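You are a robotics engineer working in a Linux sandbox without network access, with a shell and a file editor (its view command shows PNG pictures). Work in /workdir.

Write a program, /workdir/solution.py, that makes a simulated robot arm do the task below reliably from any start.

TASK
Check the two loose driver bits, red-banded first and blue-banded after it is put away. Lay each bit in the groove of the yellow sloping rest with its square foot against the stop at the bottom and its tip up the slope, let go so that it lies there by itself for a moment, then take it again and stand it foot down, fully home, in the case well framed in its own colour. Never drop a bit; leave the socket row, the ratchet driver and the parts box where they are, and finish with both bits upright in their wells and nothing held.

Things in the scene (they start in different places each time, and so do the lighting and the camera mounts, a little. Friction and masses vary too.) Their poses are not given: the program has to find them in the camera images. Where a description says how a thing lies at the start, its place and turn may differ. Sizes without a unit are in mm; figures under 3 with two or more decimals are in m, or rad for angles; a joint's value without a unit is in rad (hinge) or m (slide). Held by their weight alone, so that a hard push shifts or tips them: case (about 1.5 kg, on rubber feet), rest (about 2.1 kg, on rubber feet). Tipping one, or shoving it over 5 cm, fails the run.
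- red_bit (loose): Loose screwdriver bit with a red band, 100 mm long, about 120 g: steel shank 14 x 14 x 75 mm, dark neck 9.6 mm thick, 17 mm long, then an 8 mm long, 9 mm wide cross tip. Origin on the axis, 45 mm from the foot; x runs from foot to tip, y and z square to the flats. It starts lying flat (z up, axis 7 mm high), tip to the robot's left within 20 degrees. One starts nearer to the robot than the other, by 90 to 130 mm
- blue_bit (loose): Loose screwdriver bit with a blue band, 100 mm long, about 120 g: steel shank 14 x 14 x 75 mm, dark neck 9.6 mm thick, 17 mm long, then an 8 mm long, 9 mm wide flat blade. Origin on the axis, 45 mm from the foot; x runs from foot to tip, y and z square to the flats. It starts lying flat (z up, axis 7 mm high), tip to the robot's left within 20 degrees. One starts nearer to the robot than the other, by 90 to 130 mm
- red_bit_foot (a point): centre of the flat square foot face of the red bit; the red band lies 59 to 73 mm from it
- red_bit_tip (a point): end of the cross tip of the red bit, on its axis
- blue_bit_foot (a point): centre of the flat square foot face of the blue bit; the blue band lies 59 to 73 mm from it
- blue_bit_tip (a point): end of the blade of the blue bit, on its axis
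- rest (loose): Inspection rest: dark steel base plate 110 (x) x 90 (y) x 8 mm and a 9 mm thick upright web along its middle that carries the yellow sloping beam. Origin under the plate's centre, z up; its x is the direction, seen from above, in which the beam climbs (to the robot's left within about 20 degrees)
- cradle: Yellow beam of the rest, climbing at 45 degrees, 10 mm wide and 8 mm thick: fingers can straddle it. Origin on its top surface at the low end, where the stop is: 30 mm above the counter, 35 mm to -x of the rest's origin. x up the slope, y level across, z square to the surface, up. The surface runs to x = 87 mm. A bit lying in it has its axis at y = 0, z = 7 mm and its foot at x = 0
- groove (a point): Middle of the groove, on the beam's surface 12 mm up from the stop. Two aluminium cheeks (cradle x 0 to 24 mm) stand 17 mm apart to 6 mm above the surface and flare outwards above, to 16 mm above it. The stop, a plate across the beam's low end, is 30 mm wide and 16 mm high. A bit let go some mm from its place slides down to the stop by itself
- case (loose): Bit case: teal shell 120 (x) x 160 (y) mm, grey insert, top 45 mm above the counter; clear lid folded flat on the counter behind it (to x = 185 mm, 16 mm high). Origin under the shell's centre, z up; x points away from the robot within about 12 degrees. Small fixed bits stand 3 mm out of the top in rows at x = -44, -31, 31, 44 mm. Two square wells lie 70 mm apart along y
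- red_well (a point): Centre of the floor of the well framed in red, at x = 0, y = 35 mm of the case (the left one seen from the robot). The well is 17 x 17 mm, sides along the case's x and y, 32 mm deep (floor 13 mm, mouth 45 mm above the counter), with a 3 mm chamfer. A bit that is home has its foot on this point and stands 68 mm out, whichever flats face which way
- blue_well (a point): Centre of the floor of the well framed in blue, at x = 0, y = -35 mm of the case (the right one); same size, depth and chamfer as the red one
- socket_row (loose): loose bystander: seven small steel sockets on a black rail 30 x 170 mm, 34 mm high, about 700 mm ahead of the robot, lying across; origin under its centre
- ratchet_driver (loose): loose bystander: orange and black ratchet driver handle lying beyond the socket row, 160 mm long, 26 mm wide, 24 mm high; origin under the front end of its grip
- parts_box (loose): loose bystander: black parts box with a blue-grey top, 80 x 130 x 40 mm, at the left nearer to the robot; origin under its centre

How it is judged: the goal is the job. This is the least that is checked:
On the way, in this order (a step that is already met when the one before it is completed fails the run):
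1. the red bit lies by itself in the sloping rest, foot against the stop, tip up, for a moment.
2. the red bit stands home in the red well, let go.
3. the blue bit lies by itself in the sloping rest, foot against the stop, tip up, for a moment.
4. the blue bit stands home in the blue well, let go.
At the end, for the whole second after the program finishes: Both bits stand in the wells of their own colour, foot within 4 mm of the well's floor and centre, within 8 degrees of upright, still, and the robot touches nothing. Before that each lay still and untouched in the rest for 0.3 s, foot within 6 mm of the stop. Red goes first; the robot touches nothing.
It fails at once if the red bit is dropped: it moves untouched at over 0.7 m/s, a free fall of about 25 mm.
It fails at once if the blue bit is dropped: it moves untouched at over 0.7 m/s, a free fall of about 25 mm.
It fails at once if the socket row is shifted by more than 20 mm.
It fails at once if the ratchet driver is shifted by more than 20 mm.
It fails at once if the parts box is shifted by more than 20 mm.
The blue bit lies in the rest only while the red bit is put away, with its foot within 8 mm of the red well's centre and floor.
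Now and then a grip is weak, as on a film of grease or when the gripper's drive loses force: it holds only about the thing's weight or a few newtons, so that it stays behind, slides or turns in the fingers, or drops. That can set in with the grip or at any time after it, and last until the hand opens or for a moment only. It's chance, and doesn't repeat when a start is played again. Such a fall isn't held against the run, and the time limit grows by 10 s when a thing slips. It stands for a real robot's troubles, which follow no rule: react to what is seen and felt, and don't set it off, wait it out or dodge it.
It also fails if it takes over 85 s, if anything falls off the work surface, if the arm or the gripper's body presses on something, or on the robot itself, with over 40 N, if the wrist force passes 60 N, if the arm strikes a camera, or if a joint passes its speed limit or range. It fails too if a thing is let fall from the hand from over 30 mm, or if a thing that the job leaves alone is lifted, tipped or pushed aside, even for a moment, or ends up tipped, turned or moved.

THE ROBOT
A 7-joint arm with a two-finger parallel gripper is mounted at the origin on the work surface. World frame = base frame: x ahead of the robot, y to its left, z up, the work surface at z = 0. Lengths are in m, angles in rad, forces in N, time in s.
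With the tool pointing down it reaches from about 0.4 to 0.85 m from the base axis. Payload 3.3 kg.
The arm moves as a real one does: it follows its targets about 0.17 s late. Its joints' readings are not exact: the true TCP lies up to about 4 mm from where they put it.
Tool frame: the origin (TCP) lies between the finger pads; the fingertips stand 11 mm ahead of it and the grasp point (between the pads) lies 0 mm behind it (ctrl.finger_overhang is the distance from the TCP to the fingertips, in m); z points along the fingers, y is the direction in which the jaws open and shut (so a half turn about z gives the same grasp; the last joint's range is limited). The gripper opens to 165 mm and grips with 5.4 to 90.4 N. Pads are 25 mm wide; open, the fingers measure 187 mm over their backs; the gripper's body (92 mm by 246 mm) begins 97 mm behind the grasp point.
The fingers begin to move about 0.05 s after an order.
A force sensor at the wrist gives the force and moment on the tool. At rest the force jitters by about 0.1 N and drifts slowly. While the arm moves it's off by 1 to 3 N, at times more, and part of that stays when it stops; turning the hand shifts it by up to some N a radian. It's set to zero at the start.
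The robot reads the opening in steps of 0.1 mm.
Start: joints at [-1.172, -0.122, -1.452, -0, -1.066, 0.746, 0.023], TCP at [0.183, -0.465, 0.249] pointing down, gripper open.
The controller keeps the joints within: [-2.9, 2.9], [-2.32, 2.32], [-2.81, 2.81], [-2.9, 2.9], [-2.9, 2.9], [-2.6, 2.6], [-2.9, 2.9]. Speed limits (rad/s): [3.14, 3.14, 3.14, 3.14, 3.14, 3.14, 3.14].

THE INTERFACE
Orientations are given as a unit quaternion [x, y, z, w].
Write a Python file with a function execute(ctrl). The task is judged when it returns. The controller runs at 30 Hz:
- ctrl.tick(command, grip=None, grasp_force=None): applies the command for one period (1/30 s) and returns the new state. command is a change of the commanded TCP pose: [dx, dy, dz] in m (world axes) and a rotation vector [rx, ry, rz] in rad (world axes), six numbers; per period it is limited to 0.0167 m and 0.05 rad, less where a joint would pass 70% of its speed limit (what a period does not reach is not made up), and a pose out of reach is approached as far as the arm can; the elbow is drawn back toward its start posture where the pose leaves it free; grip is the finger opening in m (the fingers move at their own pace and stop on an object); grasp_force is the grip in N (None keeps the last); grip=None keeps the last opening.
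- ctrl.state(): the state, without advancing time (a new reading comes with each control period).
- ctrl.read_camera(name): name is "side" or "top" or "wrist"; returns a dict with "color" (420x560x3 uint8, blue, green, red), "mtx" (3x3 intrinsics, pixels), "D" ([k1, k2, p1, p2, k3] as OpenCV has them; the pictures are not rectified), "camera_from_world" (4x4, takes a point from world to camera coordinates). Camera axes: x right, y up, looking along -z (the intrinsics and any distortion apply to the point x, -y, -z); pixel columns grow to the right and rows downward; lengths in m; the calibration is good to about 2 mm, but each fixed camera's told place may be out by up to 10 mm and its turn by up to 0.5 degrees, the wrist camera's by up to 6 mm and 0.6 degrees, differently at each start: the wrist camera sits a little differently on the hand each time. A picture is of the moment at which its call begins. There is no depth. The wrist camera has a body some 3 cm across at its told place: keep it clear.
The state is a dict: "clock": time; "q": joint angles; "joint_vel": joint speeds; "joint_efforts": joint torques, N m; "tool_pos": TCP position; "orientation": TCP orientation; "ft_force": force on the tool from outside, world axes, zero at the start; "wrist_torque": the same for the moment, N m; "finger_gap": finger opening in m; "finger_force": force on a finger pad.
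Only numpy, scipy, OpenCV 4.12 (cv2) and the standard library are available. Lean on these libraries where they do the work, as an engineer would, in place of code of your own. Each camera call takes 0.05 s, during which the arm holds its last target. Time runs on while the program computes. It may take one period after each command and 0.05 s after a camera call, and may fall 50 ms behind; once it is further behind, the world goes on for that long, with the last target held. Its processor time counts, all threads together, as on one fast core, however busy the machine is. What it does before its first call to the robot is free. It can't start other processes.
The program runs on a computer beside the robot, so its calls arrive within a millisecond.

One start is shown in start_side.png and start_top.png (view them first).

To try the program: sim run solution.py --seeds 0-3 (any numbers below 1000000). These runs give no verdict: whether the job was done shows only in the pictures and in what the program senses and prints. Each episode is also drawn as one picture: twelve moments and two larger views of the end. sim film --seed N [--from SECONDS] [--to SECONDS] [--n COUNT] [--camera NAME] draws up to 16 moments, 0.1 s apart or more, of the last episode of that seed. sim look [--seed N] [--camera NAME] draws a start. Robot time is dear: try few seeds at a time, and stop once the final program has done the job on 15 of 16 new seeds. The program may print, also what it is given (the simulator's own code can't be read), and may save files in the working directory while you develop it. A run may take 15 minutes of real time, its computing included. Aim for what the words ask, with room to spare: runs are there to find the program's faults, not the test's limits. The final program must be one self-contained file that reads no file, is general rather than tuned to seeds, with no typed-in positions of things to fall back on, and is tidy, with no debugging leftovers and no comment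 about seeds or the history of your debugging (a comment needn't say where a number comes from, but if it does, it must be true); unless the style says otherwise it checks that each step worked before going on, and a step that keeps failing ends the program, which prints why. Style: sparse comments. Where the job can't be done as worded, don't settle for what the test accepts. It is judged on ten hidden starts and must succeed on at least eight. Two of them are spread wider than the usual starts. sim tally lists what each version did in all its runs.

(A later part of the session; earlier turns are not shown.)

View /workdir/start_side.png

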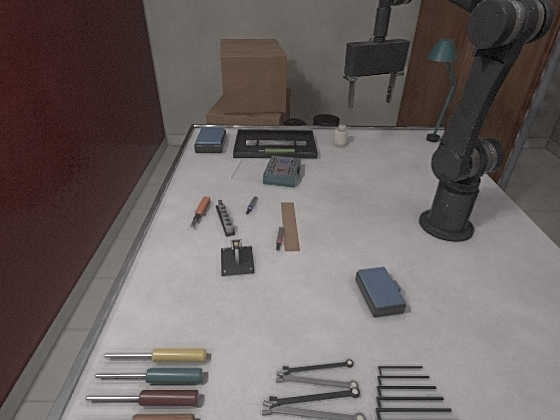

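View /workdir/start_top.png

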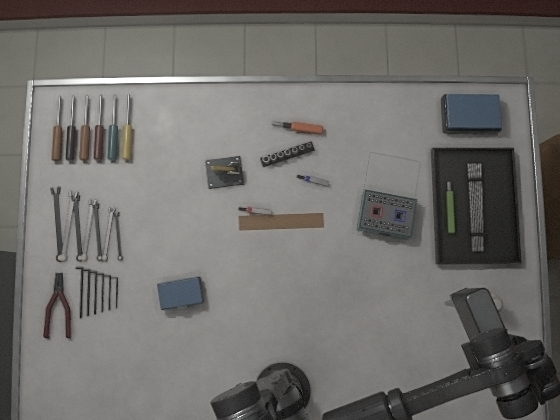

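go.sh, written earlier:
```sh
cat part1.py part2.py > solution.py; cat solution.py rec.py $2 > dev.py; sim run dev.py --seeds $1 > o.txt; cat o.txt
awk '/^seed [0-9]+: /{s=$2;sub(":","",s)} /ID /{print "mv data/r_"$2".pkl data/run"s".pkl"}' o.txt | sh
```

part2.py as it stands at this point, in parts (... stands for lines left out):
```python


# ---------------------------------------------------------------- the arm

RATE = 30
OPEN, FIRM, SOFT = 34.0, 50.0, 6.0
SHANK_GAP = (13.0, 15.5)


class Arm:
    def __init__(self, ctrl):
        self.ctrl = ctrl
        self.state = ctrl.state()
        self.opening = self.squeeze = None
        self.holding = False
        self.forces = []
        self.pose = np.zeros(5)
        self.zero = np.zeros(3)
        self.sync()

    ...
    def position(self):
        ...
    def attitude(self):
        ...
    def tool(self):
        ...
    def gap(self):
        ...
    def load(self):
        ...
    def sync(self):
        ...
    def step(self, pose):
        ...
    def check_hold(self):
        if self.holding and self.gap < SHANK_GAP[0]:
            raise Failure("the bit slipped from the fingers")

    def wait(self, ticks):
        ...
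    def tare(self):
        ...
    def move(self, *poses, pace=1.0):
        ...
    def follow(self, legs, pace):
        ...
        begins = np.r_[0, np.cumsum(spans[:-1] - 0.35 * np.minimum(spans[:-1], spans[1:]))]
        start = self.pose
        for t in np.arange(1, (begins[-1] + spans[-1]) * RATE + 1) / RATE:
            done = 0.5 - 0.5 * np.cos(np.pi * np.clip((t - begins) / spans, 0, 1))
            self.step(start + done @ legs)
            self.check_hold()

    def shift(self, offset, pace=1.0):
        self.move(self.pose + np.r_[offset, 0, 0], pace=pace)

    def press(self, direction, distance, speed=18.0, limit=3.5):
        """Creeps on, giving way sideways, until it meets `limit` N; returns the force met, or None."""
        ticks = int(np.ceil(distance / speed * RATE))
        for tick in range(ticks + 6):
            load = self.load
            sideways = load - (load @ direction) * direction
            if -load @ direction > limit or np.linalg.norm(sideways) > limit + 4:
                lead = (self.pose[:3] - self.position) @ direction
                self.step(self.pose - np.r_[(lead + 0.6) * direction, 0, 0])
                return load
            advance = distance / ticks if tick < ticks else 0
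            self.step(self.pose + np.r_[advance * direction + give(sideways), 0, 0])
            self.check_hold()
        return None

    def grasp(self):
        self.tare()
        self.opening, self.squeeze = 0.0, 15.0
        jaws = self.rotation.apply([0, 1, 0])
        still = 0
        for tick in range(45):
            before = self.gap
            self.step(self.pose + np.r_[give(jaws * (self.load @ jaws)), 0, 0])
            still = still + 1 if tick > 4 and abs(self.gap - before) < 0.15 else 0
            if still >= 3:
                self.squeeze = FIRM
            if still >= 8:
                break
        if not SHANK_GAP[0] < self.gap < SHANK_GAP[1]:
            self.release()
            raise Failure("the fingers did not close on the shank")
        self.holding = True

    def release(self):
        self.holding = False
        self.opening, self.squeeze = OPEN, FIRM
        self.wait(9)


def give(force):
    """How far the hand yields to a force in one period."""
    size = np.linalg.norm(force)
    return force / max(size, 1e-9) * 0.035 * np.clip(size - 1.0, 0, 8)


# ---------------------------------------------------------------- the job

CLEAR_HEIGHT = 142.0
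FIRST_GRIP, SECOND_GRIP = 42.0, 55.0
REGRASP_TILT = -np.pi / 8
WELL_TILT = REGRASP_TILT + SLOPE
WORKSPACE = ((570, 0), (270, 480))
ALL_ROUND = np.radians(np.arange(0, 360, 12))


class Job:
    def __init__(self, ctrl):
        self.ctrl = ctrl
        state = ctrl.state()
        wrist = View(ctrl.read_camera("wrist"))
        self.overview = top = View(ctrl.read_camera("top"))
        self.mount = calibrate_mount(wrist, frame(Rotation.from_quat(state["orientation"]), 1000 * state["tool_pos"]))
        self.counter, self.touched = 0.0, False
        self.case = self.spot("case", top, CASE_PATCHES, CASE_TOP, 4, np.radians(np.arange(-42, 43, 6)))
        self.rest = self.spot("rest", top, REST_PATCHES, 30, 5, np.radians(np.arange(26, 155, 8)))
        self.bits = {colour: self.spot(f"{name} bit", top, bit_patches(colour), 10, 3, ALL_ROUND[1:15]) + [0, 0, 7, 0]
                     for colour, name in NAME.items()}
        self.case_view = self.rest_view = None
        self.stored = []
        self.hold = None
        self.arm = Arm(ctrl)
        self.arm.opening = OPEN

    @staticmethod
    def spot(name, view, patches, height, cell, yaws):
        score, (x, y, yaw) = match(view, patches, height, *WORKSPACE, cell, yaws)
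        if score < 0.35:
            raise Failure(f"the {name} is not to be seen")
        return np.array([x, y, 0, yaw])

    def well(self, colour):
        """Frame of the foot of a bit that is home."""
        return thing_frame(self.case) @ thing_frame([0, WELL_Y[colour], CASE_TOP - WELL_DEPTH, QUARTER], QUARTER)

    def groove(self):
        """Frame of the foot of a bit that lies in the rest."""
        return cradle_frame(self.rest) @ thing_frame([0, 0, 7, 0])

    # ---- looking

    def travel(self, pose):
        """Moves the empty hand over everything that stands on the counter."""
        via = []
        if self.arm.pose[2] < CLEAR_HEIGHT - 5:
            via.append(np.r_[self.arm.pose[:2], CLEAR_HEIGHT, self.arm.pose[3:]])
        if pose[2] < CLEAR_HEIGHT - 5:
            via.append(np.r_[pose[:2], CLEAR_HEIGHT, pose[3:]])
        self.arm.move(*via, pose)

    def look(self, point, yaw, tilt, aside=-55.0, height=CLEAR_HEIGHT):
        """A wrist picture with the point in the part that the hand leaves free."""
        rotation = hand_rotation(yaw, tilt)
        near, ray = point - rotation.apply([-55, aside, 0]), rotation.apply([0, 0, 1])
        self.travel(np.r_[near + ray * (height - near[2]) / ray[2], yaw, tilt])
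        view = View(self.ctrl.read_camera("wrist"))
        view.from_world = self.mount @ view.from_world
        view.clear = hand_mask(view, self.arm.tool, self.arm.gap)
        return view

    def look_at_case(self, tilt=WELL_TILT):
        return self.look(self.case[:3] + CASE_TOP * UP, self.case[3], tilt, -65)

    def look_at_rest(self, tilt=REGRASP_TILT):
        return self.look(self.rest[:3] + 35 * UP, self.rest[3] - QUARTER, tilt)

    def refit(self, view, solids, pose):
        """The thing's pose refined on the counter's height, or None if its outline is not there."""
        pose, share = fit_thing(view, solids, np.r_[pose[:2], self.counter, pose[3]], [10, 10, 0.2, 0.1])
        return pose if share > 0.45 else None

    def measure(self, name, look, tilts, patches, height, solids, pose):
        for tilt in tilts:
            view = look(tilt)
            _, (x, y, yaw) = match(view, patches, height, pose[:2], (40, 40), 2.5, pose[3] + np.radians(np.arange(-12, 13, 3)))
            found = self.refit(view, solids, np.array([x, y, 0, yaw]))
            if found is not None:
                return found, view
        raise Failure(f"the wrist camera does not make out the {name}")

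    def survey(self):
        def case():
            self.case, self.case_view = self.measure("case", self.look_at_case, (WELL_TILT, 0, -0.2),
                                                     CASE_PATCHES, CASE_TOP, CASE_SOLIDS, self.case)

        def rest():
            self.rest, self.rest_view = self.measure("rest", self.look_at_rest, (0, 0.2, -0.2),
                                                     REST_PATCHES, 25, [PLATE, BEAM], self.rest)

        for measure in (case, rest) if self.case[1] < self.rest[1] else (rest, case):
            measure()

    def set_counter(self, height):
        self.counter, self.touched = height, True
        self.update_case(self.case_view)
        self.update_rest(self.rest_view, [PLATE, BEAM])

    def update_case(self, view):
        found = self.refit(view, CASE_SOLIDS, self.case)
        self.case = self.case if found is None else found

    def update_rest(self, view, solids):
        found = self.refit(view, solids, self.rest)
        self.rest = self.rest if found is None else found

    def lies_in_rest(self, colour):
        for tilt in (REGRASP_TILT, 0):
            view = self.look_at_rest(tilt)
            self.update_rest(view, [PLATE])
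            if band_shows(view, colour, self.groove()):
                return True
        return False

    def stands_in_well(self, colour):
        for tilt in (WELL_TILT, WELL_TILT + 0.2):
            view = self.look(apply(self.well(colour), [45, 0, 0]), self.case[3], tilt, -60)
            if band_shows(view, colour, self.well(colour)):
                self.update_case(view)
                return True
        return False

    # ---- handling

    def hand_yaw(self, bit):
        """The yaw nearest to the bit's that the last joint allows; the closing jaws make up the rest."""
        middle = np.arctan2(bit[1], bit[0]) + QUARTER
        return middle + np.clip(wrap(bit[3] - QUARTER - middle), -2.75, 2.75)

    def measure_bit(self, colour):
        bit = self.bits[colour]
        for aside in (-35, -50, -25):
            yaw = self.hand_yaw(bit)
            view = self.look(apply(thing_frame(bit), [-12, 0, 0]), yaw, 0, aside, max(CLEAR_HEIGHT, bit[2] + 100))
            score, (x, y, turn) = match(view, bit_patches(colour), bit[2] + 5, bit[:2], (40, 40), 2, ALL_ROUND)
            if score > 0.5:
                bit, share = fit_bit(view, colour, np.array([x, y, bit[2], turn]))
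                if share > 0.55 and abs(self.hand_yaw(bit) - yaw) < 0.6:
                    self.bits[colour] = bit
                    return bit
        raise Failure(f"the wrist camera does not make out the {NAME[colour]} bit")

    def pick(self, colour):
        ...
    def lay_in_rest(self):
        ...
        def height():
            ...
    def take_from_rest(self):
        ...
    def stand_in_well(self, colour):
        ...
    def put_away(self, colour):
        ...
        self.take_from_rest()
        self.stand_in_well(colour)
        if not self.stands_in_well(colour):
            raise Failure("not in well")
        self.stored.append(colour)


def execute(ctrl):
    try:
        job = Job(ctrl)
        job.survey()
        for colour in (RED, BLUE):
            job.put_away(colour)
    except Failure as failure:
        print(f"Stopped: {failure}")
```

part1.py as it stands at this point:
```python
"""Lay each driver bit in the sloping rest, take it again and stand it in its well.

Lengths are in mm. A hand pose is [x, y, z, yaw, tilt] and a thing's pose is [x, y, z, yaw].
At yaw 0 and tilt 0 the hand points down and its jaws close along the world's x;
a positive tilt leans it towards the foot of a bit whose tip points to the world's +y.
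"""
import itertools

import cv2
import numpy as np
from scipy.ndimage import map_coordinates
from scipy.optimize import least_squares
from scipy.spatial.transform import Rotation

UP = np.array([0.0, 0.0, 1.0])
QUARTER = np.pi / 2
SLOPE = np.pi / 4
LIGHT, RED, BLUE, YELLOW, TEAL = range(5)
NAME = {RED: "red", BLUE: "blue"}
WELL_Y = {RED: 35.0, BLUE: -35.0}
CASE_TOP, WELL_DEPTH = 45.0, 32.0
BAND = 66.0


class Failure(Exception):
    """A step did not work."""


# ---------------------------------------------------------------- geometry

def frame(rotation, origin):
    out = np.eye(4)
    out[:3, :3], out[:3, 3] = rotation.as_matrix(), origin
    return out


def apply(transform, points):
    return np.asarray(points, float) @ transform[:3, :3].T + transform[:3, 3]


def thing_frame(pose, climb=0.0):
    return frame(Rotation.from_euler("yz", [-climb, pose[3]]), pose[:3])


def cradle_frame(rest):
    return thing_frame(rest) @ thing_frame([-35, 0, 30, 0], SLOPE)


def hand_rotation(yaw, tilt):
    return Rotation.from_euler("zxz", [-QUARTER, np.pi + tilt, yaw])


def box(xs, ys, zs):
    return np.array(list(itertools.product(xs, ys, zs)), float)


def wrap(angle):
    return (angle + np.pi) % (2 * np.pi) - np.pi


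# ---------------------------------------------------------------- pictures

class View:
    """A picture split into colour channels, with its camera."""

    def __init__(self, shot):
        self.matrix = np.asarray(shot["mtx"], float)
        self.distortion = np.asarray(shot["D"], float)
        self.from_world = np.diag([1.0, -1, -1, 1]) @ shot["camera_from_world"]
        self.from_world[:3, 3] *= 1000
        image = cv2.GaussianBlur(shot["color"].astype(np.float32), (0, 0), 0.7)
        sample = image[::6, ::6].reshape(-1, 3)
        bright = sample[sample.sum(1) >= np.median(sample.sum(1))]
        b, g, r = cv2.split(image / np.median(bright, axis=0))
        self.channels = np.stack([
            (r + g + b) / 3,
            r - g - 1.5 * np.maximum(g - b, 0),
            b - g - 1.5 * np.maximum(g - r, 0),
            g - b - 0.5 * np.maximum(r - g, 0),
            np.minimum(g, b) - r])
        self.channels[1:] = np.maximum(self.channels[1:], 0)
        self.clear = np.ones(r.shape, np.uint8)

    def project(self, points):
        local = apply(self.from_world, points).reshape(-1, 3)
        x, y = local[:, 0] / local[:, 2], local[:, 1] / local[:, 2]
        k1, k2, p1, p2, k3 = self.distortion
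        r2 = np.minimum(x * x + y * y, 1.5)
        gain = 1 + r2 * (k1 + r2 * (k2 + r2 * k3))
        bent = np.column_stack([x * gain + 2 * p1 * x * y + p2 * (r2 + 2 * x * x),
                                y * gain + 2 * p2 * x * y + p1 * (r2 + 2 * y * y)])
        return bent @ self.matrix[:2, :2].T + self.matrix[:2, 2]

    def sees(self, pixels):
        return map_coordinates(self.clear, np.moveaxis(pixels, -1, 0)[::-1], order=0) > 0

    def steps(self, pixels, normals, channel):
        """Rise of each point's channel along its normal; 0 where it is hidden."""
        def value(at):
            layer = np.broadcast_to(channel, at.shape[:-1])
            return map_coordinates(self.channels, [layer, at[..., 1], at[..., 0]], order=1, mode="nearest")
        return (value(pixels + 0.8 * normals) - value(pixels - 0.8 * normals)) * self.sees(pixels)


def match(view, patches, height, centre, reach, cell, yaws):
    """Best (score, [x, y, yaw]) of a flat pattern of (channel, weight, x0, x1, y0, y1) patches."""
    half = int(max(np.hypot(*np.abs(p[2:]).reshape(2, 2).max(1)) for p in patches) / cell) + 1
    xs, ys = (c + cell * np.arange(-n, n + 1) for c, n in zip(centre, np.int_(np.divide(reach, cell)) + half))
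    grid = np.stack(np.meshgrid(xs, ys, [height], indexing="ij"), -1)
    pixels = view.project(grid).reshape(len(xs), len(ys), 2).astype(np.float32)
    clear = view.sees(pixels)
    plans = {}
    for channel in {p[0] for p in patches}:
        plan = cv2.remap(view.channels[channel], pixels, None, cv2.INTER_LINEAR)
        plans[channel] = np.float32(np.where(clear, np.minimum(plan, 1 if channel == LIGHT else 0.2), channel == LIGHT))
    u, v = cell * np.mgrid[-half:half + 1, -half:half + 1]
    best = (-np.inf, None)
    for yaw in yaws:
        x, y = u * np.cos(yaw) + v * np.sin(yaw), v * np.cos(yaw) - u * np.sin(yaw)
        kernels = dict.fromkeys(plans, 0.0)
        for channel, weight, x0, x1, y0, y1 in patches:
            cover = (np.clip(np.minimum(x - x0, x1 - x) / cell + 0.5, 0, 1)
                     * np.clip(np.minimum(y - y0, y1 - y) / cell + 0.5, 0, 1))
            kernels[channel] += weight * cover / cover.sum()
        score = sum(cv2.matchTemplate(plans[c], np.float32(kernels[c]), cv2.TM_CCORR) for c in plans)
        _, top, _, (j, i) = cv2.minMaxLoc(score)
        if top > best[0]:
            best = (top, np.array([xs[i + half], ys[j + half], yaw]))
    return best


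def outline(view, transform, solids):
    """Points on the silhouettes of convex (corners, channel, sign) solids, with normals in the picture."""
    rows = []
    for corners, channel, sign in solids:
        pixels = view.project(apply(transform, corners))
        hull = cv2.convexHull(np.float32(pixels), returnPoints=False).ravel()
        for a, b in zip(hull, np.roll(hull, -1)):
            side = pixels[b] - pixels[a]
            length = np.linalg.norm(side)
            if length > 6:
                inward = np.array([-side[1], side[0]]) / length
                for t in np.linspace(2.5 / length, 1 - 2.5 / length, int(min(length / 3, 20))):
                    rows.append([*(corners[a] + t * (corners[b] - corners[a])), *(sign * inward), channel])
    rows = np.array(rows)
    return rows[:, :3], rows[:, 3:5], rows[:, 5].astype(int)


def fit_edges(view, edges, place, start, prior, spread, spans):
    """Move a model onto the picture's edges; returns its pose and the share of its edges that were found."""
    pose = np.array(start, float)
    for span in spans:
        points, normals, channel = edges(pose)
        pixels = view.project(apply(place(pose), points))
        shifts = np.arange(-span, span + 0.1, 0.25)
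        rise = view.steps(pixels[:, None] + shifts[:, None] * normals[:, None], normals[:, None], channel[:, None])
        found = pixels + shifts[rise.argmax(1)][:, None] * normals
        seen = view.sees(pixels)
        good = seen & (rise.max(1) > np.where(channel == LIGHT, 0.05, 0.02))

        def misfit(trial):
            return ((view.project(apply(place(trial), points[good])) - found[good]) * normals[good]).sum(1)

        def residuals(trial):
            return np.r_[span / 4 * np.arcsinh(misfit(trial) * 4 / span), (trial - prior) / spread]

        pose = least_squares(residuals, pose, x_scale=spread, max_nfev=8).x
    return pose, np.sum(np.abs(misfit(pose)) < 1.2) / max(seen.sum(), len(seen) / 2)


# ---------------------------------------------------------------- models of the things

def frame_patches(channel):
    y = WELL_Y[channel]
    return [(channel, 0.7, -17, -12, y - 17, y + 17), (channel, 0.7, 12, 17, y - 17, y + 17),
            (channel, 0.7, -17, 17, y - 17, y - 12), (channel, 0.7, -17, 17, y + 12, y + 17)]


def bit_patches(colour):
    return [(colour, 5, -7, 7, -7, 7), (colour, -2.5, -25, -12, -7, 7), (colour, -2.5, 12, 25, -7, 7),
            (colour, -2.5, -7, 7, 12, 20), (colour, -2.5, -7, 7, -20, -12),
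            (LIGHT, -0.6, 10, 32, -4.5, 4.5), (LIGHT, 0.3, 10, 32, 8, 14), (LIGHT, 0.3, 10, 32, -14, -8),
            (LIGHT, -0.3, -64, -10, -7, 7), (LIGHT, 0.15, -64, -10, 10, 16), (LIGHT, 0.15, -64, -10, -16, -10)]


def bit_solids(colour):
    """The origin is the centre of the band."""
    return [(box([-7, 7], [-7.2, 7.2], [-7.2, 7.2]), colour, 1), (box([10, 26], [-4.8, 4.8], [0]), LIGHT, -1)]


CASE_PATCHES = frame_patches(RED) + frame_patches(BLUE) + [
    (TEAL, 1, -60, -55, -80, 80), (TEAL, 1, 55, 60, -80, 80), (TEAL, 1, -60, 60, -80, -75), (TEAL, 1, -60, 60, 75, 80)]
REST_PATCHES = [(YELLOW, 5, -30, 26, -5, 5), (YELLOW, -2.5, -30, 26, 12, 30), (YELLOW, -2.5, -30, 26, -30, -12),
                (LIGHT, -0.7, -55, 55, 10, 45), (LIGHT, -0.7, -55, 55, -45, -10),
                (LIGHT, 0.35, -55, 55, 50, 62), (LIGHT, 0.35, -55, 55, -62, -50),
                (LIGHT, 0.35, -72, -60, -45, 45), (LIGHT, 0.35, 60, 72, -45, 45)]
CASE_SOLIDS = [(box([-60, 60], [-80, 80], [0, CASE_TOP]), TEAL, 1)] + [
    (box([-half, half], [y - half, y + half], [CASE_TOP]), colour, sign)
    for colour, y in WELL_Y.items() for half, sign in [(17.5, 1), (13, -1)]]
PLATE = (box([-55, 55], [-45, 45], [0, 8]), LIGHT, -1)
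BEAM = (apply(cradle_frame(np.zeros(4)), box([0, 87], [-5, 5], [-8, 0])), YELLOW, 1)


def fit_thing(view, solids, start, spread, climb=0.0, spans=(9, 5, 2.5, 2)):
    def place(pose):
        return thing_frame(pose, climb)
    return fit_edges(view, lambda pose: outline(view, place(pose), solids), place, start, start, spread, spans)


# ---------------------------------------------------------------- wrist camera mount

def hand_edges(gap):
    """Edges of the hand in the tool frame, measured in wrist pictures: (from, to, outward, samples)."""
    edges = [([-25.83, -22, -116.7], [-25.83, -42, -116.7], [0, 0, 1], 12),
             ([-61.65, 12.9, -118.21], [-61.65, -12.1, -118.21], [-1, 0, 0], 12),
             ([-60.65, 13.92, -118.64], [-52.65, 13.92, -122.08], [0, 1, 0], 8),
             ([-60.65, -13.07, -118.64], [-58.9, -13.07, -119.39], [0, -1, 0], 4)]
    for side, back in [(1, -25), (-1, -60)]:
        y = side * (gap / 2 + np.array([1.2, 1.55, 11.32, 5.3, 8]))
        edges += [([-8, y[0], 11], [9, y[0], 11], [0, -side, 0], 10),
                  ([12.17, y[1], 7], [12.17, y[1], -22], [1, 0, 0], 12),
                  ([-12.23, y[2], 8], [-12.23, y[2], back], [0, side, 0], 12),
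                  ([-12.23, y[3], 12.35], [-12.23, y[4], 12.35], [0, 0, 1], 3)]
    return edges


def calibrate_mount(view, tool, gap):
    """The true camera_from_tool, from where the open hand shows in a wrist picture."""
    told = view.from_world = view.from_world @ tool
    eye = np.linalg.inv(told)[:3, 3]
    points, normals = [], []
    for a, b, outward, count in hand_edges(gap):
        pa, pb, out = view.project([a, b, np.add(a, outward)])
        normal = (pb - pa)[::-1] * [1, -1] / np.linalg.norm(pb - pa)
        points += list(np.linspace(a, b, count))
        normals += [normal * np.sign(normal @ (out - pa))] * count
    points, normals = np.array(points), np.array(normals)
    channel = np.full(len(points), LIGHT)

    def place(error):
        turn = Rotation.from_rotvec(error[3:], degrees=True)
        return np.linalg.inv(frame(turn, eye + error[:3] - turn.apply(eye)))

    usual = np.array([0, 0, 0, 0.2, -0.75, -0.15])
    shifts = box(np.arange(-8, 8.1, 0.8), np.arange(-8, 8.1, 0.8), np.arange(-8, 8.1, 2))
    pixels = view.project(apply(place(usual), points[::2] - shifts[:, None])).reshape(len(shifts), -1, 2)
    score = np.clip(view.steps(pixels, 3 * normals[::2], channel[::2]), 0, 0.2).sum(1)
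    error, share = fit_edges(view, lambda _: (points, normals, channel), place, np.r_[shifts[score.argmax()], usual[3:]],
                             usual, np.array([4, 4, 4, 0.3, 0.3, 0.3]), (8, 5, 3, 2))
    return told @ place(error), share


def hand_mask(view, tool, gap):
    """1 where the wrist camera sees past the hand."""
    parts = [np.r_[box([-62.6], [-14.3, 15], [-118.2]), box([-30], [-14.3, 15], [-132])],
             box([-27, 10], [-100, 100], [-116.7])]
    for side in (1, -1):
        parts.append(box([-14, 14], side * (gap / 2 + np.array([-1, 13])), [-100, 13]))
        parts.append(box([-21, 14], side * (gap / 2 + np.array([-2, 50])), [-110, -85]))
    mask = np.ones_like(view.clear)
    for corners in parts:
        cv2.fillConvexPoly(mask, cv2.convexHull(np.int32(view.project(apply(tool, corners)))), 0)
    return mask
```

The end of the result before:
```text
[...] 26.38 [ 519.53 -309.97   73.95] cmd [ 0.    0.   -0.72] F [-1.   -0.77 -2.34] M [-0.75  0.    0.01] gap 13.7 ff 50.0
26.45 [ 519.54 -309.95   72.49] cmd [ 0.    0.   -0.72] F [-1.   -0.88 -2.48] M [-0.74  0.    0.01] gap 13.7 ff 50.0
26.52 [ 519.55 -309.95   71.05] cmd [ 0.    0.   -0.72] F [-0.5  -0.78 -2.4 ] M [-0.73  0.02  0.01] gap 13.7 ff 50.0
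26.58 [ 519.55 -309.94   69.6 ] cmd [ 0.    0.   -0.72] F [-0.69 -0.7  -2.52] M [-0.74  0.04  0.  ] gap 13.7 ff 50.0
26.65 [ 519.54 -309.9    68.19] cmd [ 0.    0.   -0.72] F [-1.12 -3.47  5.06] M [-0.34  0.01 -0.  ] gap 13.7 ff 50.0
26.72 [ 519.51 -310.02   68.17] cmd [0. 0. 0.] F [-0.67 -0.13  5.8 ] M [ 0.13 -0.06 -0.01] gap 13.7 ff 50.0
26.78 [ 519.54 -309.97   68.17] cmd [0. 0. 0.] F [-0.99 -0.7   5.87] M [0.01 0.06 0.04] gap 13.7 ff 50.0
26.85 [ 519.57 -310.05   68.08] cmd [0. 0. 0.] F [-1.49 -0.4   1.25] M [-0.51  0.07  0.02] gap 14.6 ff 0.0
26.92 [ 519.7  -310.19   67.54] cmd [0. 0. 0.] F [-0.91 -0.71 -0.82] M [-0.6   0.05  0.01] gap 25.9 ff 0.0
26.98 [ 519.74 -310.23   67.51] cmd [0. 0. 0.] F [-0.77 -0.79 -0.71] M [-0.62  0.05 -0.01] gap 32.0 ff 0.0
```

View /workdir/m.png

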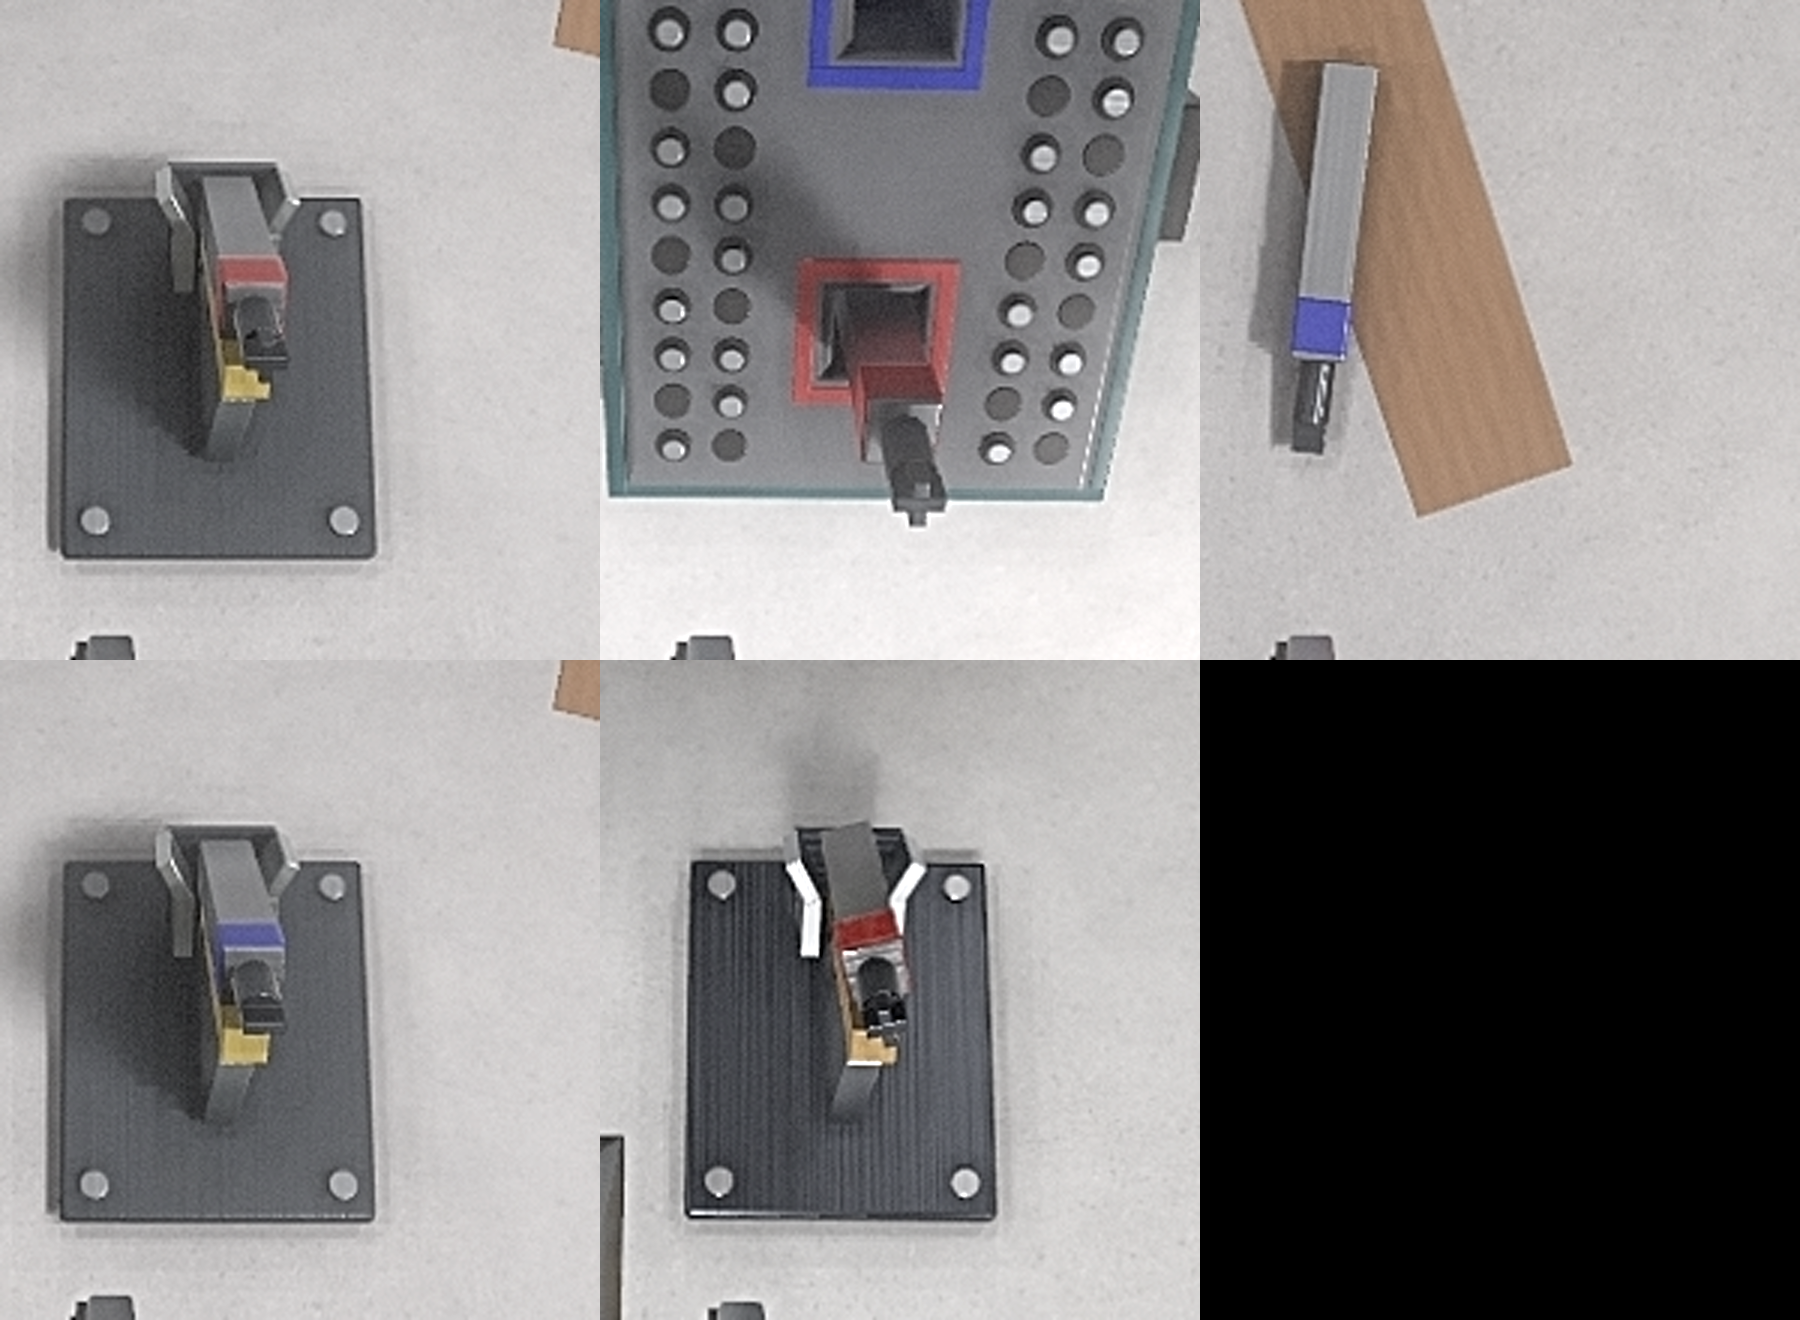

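```bash
cd /workdir; python3 - <<'E'
s=open('part2.py').read()
def cut(a,b,new):
    global s
    i=s.index(a);j=s.index(b,i) if b else len(s);s=s[:i]+new+s[j:]
s=s.replace("SHANK_GAP = (13.0, 15.5)","SHANK_GAP, NECK_GAP = (12.5, 16.0), 7.0")
s=s.replace("        self.zero = np.zeros(3)\n","        self.zero = np.zeros(3)\n        self.reached = None\n")
cut("    def shift(","    def grasp",'''    def shift(self, offset, pace=1.0):
        self.follow(np.array([np.r_[offset, 0, 0]]), pace)

    def press(self, direction, distance, speed=18.0, limit=3.5):
        """Creeps on, giving way sideways, until it meets `limit` N, and eases off; returns the force met, or None."""
        ticks = max(int(np.ceil(distance / speed * RATE)), 1)
        for tick in range(ticks + 6):
            load, self.reached = self.load, self.position
            sideways = load - (load @ direction) * direction
            if -load @ direction > limit or np.linalg.norm(sideways) > limit + 5:
                self.ease(direction)
                return load
            advance = distance / ticks if tick < ticks else 0
            self.step(self.pose + np.r_[advance * direction + give(sideways), 0, 0])
            self.check_hold()
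        return None

    def ease(self, direction):
        lead = (self.pose[:3] - self.position) @ direction
        self.step(self.pose - np.r_[(lead + 1.0) * direction, 0, 0])
        self.wait(3)
        for _ in range(15):
            if -self.load @ direction < 1.0:
                break
            self.step(self.pose - np.r_[0.2 * direction, 0, 0])

    def centre(self, reach):
        """Feels for a wall either way along the jaws and goes midway between; whether there were two."""
        jaws, start, walls = self.rotation.apply([0, 1, 0]), self.pose[:3], []
        for side in (jaws, -jaws):
            if self.press(side, reach - (self.pose[:3] - start) @ side, 12, 2.2) is None:
                break
            walls.append(self.reached)
        middle = np.mean(walls, axis=0) if len(walls) == 2 else start
        self.shift(jaws * ((middle - self.pose[:3]) @ jaws))
        self.wait(5)
        return len(walls) == 2

    def bed(self, direction, distance):
        """Presses with a soft grip, so that the bit turns in the fingers to suit what it touches."""
        self.squeeze = SOFT
        self.wait(4)
        self.press(direction, distance, 18, 8)
        self.squeeze = FIRM

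''')
s=s.replace("        jaws = self.rotation.apply([0, 1, 0])\n        still","        still").replace("give(jaws * (self.load @ jaws))","give(self.load)")
s=s.replace('''        self.opening, self.squeeze = OPEN, FIRM
        self.wait(9)''','''        self.opening, self.squeeze = OPEN, FIRM
        self.wait(8)''')
s=s.replace("WORKSPACE =","WELL_SEARCH = np.radians([0, -6.5, -13, 6.5, -19.5, -26, -32.5, -39, -45])\nWORKSPACE =")
s=s.replace("        self.hold = None\n","        self.hold = None\n        self.fallen = False\n")
cut("    def look(self","    def look_at_case",'''    def picture(self):
        view = View(self.ctrl.read_camera("wrist"))
        view.from_world = self.mount @ view.from_world
        view.clear = hand_mask(view, self.arm.tool, self.arm.gap)
        return view

    def look(self, point, yaw, tilt, aside=-55.0, height=CLEAR_HEIGHT):
        """A wrist picture with the point in the part that the hand leaves free."""
        rotation = hand_rotation(yaw, tilt)
        near, ray = point - rotation.apply([-55, aside, 0]), rotation.apply([0, 0, 1])
        self.travel(np.r_[near + ray * (height - near[2]) / ray[2], yaw, tilt])
        return self.picture()

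''')
cut("    def measure_bit","def execute",'''    def sight_bit(self, colour, aside):
        """The loose bit's pose, taking its height as known, and where it was seen from."""
        bit = self.bits[colour]
        for _ in range(3):
            yaw = self.hand_yaw(bit)
            view = self.look(apply(thing_frame(bit), [-12, 0, 0]), yaw, 0, aside, max(CLEAR_HEIGHT, bit[2] + 110))
            score, (x, y, turn) = match(view, bit_patches(colour), bit[2] + 5, bit[:2], (40, 40), 2, ALL_ROUND)
            if score > 0.5:
                bit, share = fit_bit(view, colour, np.array([x, y, bit[2], turn]))
                if share > 0.45 and abs(self.hand_yaw(bit) - yaw) < 0.6:
                    self.bits[colour] = bit
                    return bit, view.eye
            aside -= 12
        raise Failure(f"the wrist camera does not make out the {NAME[colour]} bit")

    def measure_bit(self, colour):
        """The loose bit's pose, and whether it lies level. A fallen bit's height comes from two views."""
        if not self.fallen:
            return self.sight_bit(colour, -35)[0], True
        sights = [self.sight_bit(colour, aside) for aside in (-115, -35)]
        band = meeting_point([(eye, bit[:3]) for bit, eye in sights])
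        self.bits[colour] = bit = np.r_[band, sights[1][0][3]]
        ends = apply(thing_frame(bit), [[-BAND, 0, 0], [0, 0, 0]])
        floors = [self.counter] + [thing[2] + top for thing, size, top in [(self.rest, (65, 55), 8), (self.case, (70, 90), CASE_TOP)]
                                   if np.all(np.abs(apply(np.linalg.inv(thing_frame(thing)), ends)[:, :2]) < size)]
        return bit, abs(band[2] - 7 - floors[-1]) < 5

    # ---- handling

    def hand_yaw(self, bit):
        """The yaw nearest to the bit's that the last joint allows; the closing jaws make up the rest."""
        middle = np.arctan2(bit[1], bit[0]) + QUARTER
        return middle + np.clip(wrap(bit[3] - QUARTER - middle), -2.75, 2.75)

    def note_hold(self, centre, level_tilt):
        """Keeps where the bit's axis lies in the tool frame, and the hand's tilt at which the bit is level."""
        self.hold = (self.arm.attitude.inv().apply(centre - self.arm.position) * [1, 0, 1], level_tilt)

    def pick(self, colour):
        arm = self.arm
        bit, level = self.measure_bit(colour)
        yaw, tilt = self.hand_yaw(bit), 0.0
        centre = apply(thing_frame(bit), [FIRST_GRIP - BAND if level else -8, 0, 0])
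        for other in self.stored:
            along, across, _ = hand_rotation(yaw, 0).inv().apply(self.well(other)[:3, 3] - centre)
            if abs(along) < 80 and abs(across) < 140:
                tilt = 0.25 * np.sign(along)
        overhang = 11 * np.cos(tilt) + 12.5 * abs(np.sin(tilt))
        self.travel(np.r_[centre[:2], centre[2] + overhang + (45 if self.fallen else 13), yaw, tilt])
        felt = arm.press(-UP, arm.pose[2] - overhang - centre[2], 30 if self.fallen else 40) is not None
        felt = felt or arm.press(-UP, 13) is not None
        floor = arm.reached[2] - overhang
        if floor > centre[2] + 1:
            raise Failure("a finger landed on something beside the bit")
        if felt and not self.touched:
            self.set_counter(floor)
        arm.grasp()
        if felt and not self.fallen:
            centre[2] = floor + 7
        self.note_hold(centre, tilt)
        arm.shift(20 * UP, 0.8)
        if not level:
            raise Failure("the bit was not lying level")

    def lay_in_rest(self):
        arm = self.arm
        offset, level_tilt = self.hold
        along, across, normal = self.groove()[:3, :3].T
        attitude = [self.rest[3] - QUARTER, level_tilt + SLOPE]
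        seat = apply(self.groove(), [FIRST_GRIP, 0, 0]) - hand_rotation(*attitude).apply(offset)
        hover = seat + 9 * along + 26 * normal
        arm.move(np.r_[arm.pose[:2], CLEAR_HEIGHT, arm.pose[3:]], np.r_[hover[:2], CLEAR_HEIGHT + 10, attitude],
                 np.r_[hover, attitude])
        # The joint readings err differently with the hand tilted, so the rest is sighted once more from here.
        seen = self.refit(self.picture(), [PLATE], self.rest)
        if seen is not None:
            error = np.clip((seen - self.rest)[:3] @ across, -5, 5)
            log("across", error, seen - self.rest)
            arm.shift(error * across)

        def height():
            return (arm.reached - seat) @ normal

        def lower():
            arm.press(-normal, (arm.pose[:3] - seat) @ normal + 4)
            log("beam", (arm.reached - seat) @ self.groove()[:3, :3])

        lower()
        if height() > 13:
            arm.shift(4 * normal)
            arm.shift(11 * along)
            lower()
        if height() > 3:
            arm.shift(1.0 * normal)
            if not arm.centre(9):
                raise Failure("the bit does not find the groove")
            lower()
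        if height() > 3:
            arm.bed(-normal, height() + 2)
            log("bed", height())
            if height() > 12 or not arm.centre(4):
                raise Failure("the bit does not lie down in the groove")
        force = arm.press(-along, (arm.pose[:3] - seat) @ along + 4)
        log("stop", (arm.reached - seat) @ self.groove()[:3, :3], force)
        arm.release()
        arm.shift(25 * normal)

    def take_from_rest(self):
        arm = self.arm
        groove = self.groove()
        attitude = [self.rest[3] - QUARTER, REGRASP_TILT]
        centre = apply(groove, [SECOND_GRIP, 0, 0])
        ray = hand_rotation(*attitude).apply([0, 0, 1])
        arm.move(np.r_[centre - 70 * ray, attitude], np.r_[centre - 8 * ray, attitude], np.r_[centre, attitude])
        arm.grasp()
        log("regrasp", (arm.position - centre) @ groove[:3, :3], arm.gap, arm.load)
        self.note_hold(centre, REGRASP_TILT - SLOPE)
        arm.shift(28 * groove[:3, 2] + 5 * groove[:3, 0], 0.5)

    def stand_in_well(self, colour):
        arm = self.arm
        attitude = [self.case[3], WELL_TILT]

        def home():
            return apply(self.well(colour), [SECOND_GRIP, 0, 0]) - hand_rotation(*attitude).apply(self.hold[0])

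        aside = np.array([-60, 0, 0, 0, 0])
        hover = np.r_[home()[:2], CLEAR_HEIGHT - 10, attitude]
        arm.move(np.r_[arm.pose[:2], CLEAR_HEIGHT, arm.pose[3], WELL_TILT] + aside, hover + aside, hover)
        before = home()
        self.update_case(self.picture())
        log("case moved", home() - before)
        arm.shift(home() - before)
        for turn in WELL_SEARCH:
            if turn:
                arm.shift(max(7, home()[2] + WELL_DEPTH + 4 - arm.pose[2]) * UP)
                arm.move(np.r_[home()[:2], arm.pose[2], self.case[3], WELL_TILT + turn])
            if self.insert(home()[2]):
                arm.release()
                arm.shift(55 * UP)
                return
        raise Failure("the bit does not go into its well")

    def insert(self, home):
        """Lowers the bit until the hand is at height `home`, following the chamfer; whether it went in."""
        arm = self.arm
        for _ in range(4):
            force = arm.press(-UP, arm.pose[2] - home + 3, 22)
            short = arm.reached[2] - home
            log("well", short, force, arm.pose)
            if force is not None and short < 2.5:
                return True
            if short < WELL_DEPTH - 6:
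                arm.shift(1.0 * UP)
                if not arm.centre(4.5):
                    return False
                arm.bed(-UP, arm.pose[2] - home + 2)
                log("bed", arm.reached[2] - home)
                return True
            push = np.linalg.norm(force[:2])
            if push < 1.2:
                return False
            arm.shift(np.r_[2 * force[:2] / push, 1.5])
            arm.wait(4)
        return False

    # ---- after a mishap

    def put_down(self, colour):
        """Lays a bit that is held askew on a clear patch of the counter, trailing its foot."""
        arm = self.arm
        _, (x, y, _) = match(self.overview, [(BUSY, -1, -45, 45, -125, 95)], 0, (490, 0), (80, 140), 5, [0])
        tilt = max(self.hold[1], -SLOPE)
        end = np.array([x, y, self.counter + 11 * np.cos(tilt) + 12.5 * abs(np.sin(tilt)) + 2])
        slant = np.array([0, 0.6, -0.8])
        start = end - 105 * slant
        arm.move(np.r_[arm.pose[:2], CLEAR_HEIGHT + 30, arm.pose[3:]], np.r_[start[:2], CLEAR_HEIGHT + 30, 0, tilt],
                 np.r_[start, 0, tilt])
        arm.squeeze = SOFT
        arm.press(slant, 95, 55, 16)
        arm.press(slant, (end - arm.pose[:3]) @ slant, 18, 16)
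        log("put down", arm.reached - end)
        arm.release()
        self.bits[colour] = np.array([x, y + 15, self.counter + 7, QUARTER])

    def find_bit(self, colour, near):
        """Looks for a fallen bit, from above the place where it was lost and then over the whole workspace."""
        view = self.look(np.r_[near[:2], 0], 0, 0, -90, 290)
        score, found = match(view, bit_patches(colour), 15, near[:2], (200, 200), 3, ALL_ROUND)
        log("find", score, found)
        if score < 0.7:
            self.travel(self.parked)
            score, found = match(View(self.ctrl.read_camera("top")), bit_patches(colour), 15, *WORKSPACE, 3, ALL_ROUND)
            log("find top", score, found)
            if score < 0.55:
                raise Failure(f"the {NAME[colour]} bit is not to be seen")
        self.bits[colour] = np.array([*found[:2], self.counter + 7, found[2]])
        self.fallen = True

    def recover(self, colour):
        """Empties the hand and finds out where the bit is: "well", "rest" or "loose"."""
        arm = self.arm
        gripping, arm.holding = arm.holding, False
        arm.wait(12)
        if gripping and arm.gap > NECK_GAP:
            arm.least_gap, arm.holding = NECK_GAP, True
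            self.put_down(colour)
            self.fallen = False
            return "loose"
        arm.release()
        near = arm.position
        if np.linalg.norm((near - self.well(colour)[:3, 3])[:2]) < 50 and self.stands_in_well(colour):
            return "well"
        if np.linalg.norm((near - self.rest[:3])[:2]) < 60 and self.lies_in_rest(colour):
            return "rest"
        self.find_bit(colour, near)
        return "loose"

    def put_away(self, colour):
        name, place, self.fallen = NAME[colour], "loose", False
        for attempt in range(ATTEMPTS):
            try:
                if attempt:
                    place = self.recover(colour)
                if place == "loose":
                    self.pick(colour)
                    self.lay_in_rest()
                    if not self.lies_in_rest(colour):
                        raise Failure("the bit is not seen lying in the rest")
                if place != "well":
                    self.take_from_rest()
                    self.stand_in_well(colour)
                    if not self.stands_in_well(colour):
                        raise Failure("the bit is not seen standing in its well")
                self.stored.append(colour)
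                return
            except Failure as failure:
                print(f"{name} bit, try {attempt + 1}: {failure}")
        raise Failure(f"the {name} bit could not be put away in {ATTEMPTS} tries")


''')
s=s.replace('''    # ---- handling

    def hand_yaw(self, bit):
        """The yaw nearest to the bit's that the last joint allows; the closing jaws make up the rest."""
        middle = np.arctan2(bit[1], bit[0]) + QUARTER
        return middle + np.clip(wrap(bit[3] - QUARTER - middle), -2.75, 2.75)

    def sight_bit''','''    def sight_bit''')
s=s.replace("CLEAR_HEIGHT = 142.0","ATTEMPTS = 5\nCLEAR_HEIGHT = 142.0")
s=s.replace("        self.arm.opening = OPEN\n","        self.arm.opening = OPEN\n        self.parked = self.arm.pose\n")
s=s.replace("self.gap < SHANK_GAP[0]:","self.gap < self.least_gap:").replace("        self.holding = True\n","        self.least_gap, self.holding = SHANK_GAP[0], True\n").replace("        self.holding = False\n        self.forces","        self.least_gap, self.holding = 0.0, False\n        self.forces")
open('part2.py','w').write(s)
s=open('part1.py').read()
s=s.replace('''    def project(self''','''    @property
    def eye(self):
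        return np.linalg.inv(self.from_world)[:3, 3]

    def project(self''').replace("    eye = np.linalg.inv(told)[:3, 3]\n","    eye = view.eye\n")
s=s.replace('''# ---------------------------------------------------------------- pictures''','''def meeting_point(lines):
    """The point nearest to lines given by two points each."""
    squash = [np.eye(3) - np.outer(b - a, b - a) / np.sum((b - a) ** 2) for a, b in lines]
    return np.linalg.solve(sum(squash), sum(m @ a for m, (a, _) in zip(squash, lines)))


# ---------------------------------------------------------------- pictures''')
open('part1.py','w').write(s)
E
sh go.sh 0-3
```

```text
seed 0: ran (57.03 s, 0.36 s of it while the program computed)
  peaks (forces smoothed over 0.04 s; joint_speed as a share of its limit): {'wrist_N': 13.56, 'joint_speed': 0.5}
  printed:
    6.1 measure_bit (array([439.41, 145.9 ,   6.99,   2.37]), True)
    9.5 set_counter -1.61 [512.41 311.53  -1.3    0.09] [ 435.39 -202.69   -1.55    1.28]
    13.2 across -1.86 [2.78 2.75 0.04 0.01]
    15.3 beam [ 8.37 -1.23  1.1 ]
    16.4 stop [ 1.88 -0.96  2.9 ] [1.18 2.35 3.06]
    19.2 lies_in_rest True [ 434.23 -203.66   -1.63    1.28]
    21.1 regrasp [-0.19  0.2  -1.22] 13.69 [-0.19  0.51  2.82]
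    25.1 case moved [ 0.36 -0.17 -0.15]
    28.9 well 0.72 [-0.94 -1.68  6.96] [509.55 347.44  71.07   0.09   0.39]
    30.7 stands_in_well True [512.53 311.28  -1.49   0.09]
    32.3 measure_bit (array([567.46,   9.82,   6.99,   1.68]), True)
    38.4 across -2.68 [4.   3.94 0.12 0.  ]
    40.6 beam [ 8.41 -2.06  0.67]
    41.7 stop [ 3.46 -1.79  2.28] [1.5  2.53 3.41]
    44.4 lies_in_rest True [ 434.27 -203.61   -1.63    1.28]
    46.3 regrasp [-0.2   0.2  -1.22] 13.69 [-0.02  0.3   2.84]
    50.2 case moved [ 0.14  0.91 -0.05]
    54.0 well 0.96 [-1.14 -1.13  7.6 ] [515.75 278.55  71.22   0.09   0.39]
    55.7 stands_in_well True [512.37 311.9   -1.35   0.09]
    ID 2773955130
seed 1: ran (58.83 s, 0.46 s of it while the program computed)
  peaks (forces smoothed over 0.04 s; joint_speed as a share of its limit): {'wrist_N': 10.52, 'joint_speed': 0.42}
  printed:
    7.0 measure_bit (array([ 666.83, -113.85,    6.99,    1.31]), True)
    10.4 set_counter -1.53 [ 518.31 -346.66   -1.24   -0.04] [597.41 266.02  -1.48   1.83]
    13.8 across -1.46 [ 0.56  3.54 -0.    0.01]
    16.0 beam [ 8.67 -1.66  1.27]
    17.2 stop [ 1.64 -0.92  3.21] [-0.26  3.02  3.04]
    20.0 lies_in_rest True [597.22 265.02  -1.55   1.83]
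    21.9 regrasp [ 0.4  -0.71 -1.24] 13.69 [-0.34  0.31  4.1 ]
    25.9 case moved [ 0.51  0.24 -0.15]
    29.7 well 1.21 [-0.35 -0.25  5.9 ] [ 520.12 -310.22   72.21   -0.04    0.39]
    31.4 stands_in_well True [ 518.38 -346.71   -1.37   -0.04]
    33.4 measure_bit (array([529.55,  72.04,   6.99,   1.15]), True)
    39.8 across -1.88 [0.72 4.56 0.07 0.01]
    42.0 beam [ 8.67 -2.07  0.38]
    43.1 stop [ 2.17 -1.45  2.23] [-0.38  2.67  2.9 ]
    45.8 lies_in_rest True [597.27 265.07  -1.54   1.84]
    47.7 regrasp [ 0.37 -0.63 -1.23] 13.69 [-0.42 -0.22  3.76]
    52.0 case moved [ 0.19  0.51 -0.09]
    55.8 well 1.31 [-0.21 -0.13  5.27] [ 517.36 -379.96   72.22   -0.04    0.39]
    57.5 stands_in_well True [ 518.31 -346.41   -1.2    -0.03]
    ID 3392952943
seed 2: ran (54.98 s, 0.52 s of it while the program computed)
  peaks (forces smoothed over 0.04 s; joint_speed as a share of its limit): {'wrist_N': 11.77, 'joint_speed': 0.47}
  printed:
    6.2 measure_bit (array([537.5 ,  15.6 ,   7.  ,   1.61]), True)
    9.2 set_counter -1.47 [613.68 187.42  -1.2   -0.18] [ 509.74 -252.35   -1.53    1.32]
    12.3 across -1.73 [ 0.28 -5.94  0.14  0.01]
    14.1 beam [10.2  -1.76 -0.85]
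    15.0 stop [ 1.92 -1.88 -1.24] [1.52 2.08 2.9 ]
    17.7 lies_in_rest True [ 508.73 -252.82   -1.5     1.32]
    19.6 regrasp [ 1.47 -0.4  -0.8 ] 13.69 [-0.75  0.23  2.4 ]
    23.5 case moved [ 0.32 -0.23 -0.13]
    27.3 well 0.94 [-1.37 -2.82  7.32] [620.29 222.43  73.07  -0.18   0.39]
    29.0 stands_in_well True [613.79 187.11  -1.36  -0.18]
    30.5 measure_bit (array([464.24,  90.58,   6.99,   1.95]), True)
    36.8 across -2.62 [ 1.25 -5.76  0.09  0.01]
    39.0 beam [10.13 -2.57 -0.26]
    39.9 stop [ 2.6  -2.37  1.65] [1.5  2.27 3.37]
    42.6 lies_in_rest True [ 508.72 -252.76   -1.5     1.32]
    44.5 regrasp [ 1.5  -0.43 -0.83] 13.69 [-0.5   0.53  2.79]
    48.2 case moved [ 0.04  0.77 -0.02]
    51.9 well 1.12 [-1.34 -0.49  6.25] [607.81 154.24  73.05  -0.18   0.39]
    53.7 stands_in_well True [613.68 187.77  -1.27  -0.18]
    ID 891252204
seed 3: stopped at 105.01 s: out of time (105.01 s, 0.7 s of it while the program computed)
  peaks (forces smoothed over 0.04 s; joint_speed as a share of its limit): {'wrist_N': 16.92, 'joint_speed': 0.46}
  printed:
    7.0 measure_bit (array([482.3 ,  84.72,   6.99,   1.62]), True)
    10.5 set_counter -1.47 [ 591.75 -338.5    -1.22   -0.13] [418.31 311.88  -1.45   1.61]
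    13.4 across -1.48 [ 1.28  4.64 -0.03  0.01]
    15.7 beam [ 8.9  -1.47  0.  ]
    16.7 stop [ 3.23 -1.41  2.1 ] [0.93 3.85 3.47]
    19.5 lies_in_rest True [418.26 311.21  -1.5    1.62]
    21.4 regrasp [ 0.06 -0.24 -1.79] 13.69 [-0.02 -0.32  2.33]
    25.8 case moved [ 0.55 -0.04 -0.1 ]
    29.5 well 0.66 [-0.2  -1.05  9.11] [ 597.23 -302.09   71.39   -0.13    0.39]
    31.3 stands_in_well True [ 591.85 -338.77   -1.38   -0.13]
    33.4 measure_bit (array([627.44, 138.93,   7.  ,   1.26]), True)
    39.5 across -1.57 [1.32 5.33 0.05 0.  ]
    41.6 beam [ 8.94 -1.61  2.38]
    42.6 stop [ 5.63 -1.25  4.36] [1.12 4.61 4.45]
    45.4 lies_in_rest True [418.27 311.04  -1.5    1.62]
    47.2 regrasp [ 0.06 -0.29 -1.75] 13.69 [-0.19 -0.02  2.57]
    51.8 case moved [ 0.25  0.7  -0.  ]
    54.1 well 33.89 [-0.24 -0.59  6.12] [ 587.63 -371.03  104.56   -0.13    0.39]
    56.2 well 33.81 [0.26 0.21 7.12] [ 587.63 -371.02  104.48   -0.13    0.28]
    58.5 well 31.98 [0.17 1.23 7.89] [ 587.63 -371.03  102.66   -0.13    0.17]
    59.8 well 31.85 [-0.25  0.48  3.59] [ 587.9  -369.04  102.52   -0.13    0.17]
    62.1 well 34.35 [ 0.36 -0.67  7.8 ] [ 587.63 -371.03  105.03   -0.13    0.51]
    64.7 well 31.53 [0.12 0.07 6.5 ] [ 587.63 -371.03  102.21   -0.13    0.05]
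    66.9 well 31.43 [-0.86  1.43  6.88] [ 587.63 -371.03  102.1    -0.13   -0.06]
    68.1 well 31.47 [-0.38  0.81  5.61] [ 586.59 -369.31  102.14   -0.13   -0.06]
    70.4 well 29.23 [-0.26  1.89  6.46] [ 587.63 -371.03   99.9    -0.13   -0.17]
    71.7 well 29.22 [-0.74  0.98  6.67] [ 587.35 -369.05   99.9    -0.13   -0.17]
    73.0 well 29.24 [-0.98  1.05  6.66] [ 586.15 -367.45   99.92   -0.13   -0.17]
    74.3 well 29.27 [-0.79  0.78  6.31] [ 584.79 -365.99   99.75   -0.13   -0.17]
    76.5 well 26.56 [-0.33  1.36  4.46] [ 587.63 -371.03   97.23   -0.13   -0.29]
    77.8 well 26.55 [-0.83  0.65  3.6 ] [ 587.15 -369.08   97.22   -0.13   -0.29]
    80.1 well 23.36 [-0.32  1.82  5.07] [ 587.63 -371.03   94.03   -0.13   -0.39]
    blue bit, try 1: the bit does not go into its well
    86.9 put down [-0.12  1.06 -1.15]
    89.1 measure_bit (array([409.05, 134.72,   5.52,   1.58]), True)
    95.0 across -1.51 [1.26 5.54 0.04 0.  ]
    97.3 beam [ 8.9  -1.47 -0.69]
    98.2 stop [ 3.68 -1.96  1.53] [0.76 3.17 3.  ]
    101.1 lies_in_rest True [418.29 311.13  -1.5    1.62]
    103.0 regrasp [ 0.08 -0.24 -1.79] 13.69 [-0.33  0.05  2.17]
    ID 751653975
seed 0 drawn, picture: /workdir/pics/film_58_0.png
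seed 1 drawn, picture: /workdir/pics/film_58_1.png
seed 2 drawn, picture: /workdir/pics/film_58_2.png
seed 3 drawn, picture: /workdir/pics/film_58_3.png
4 run
```

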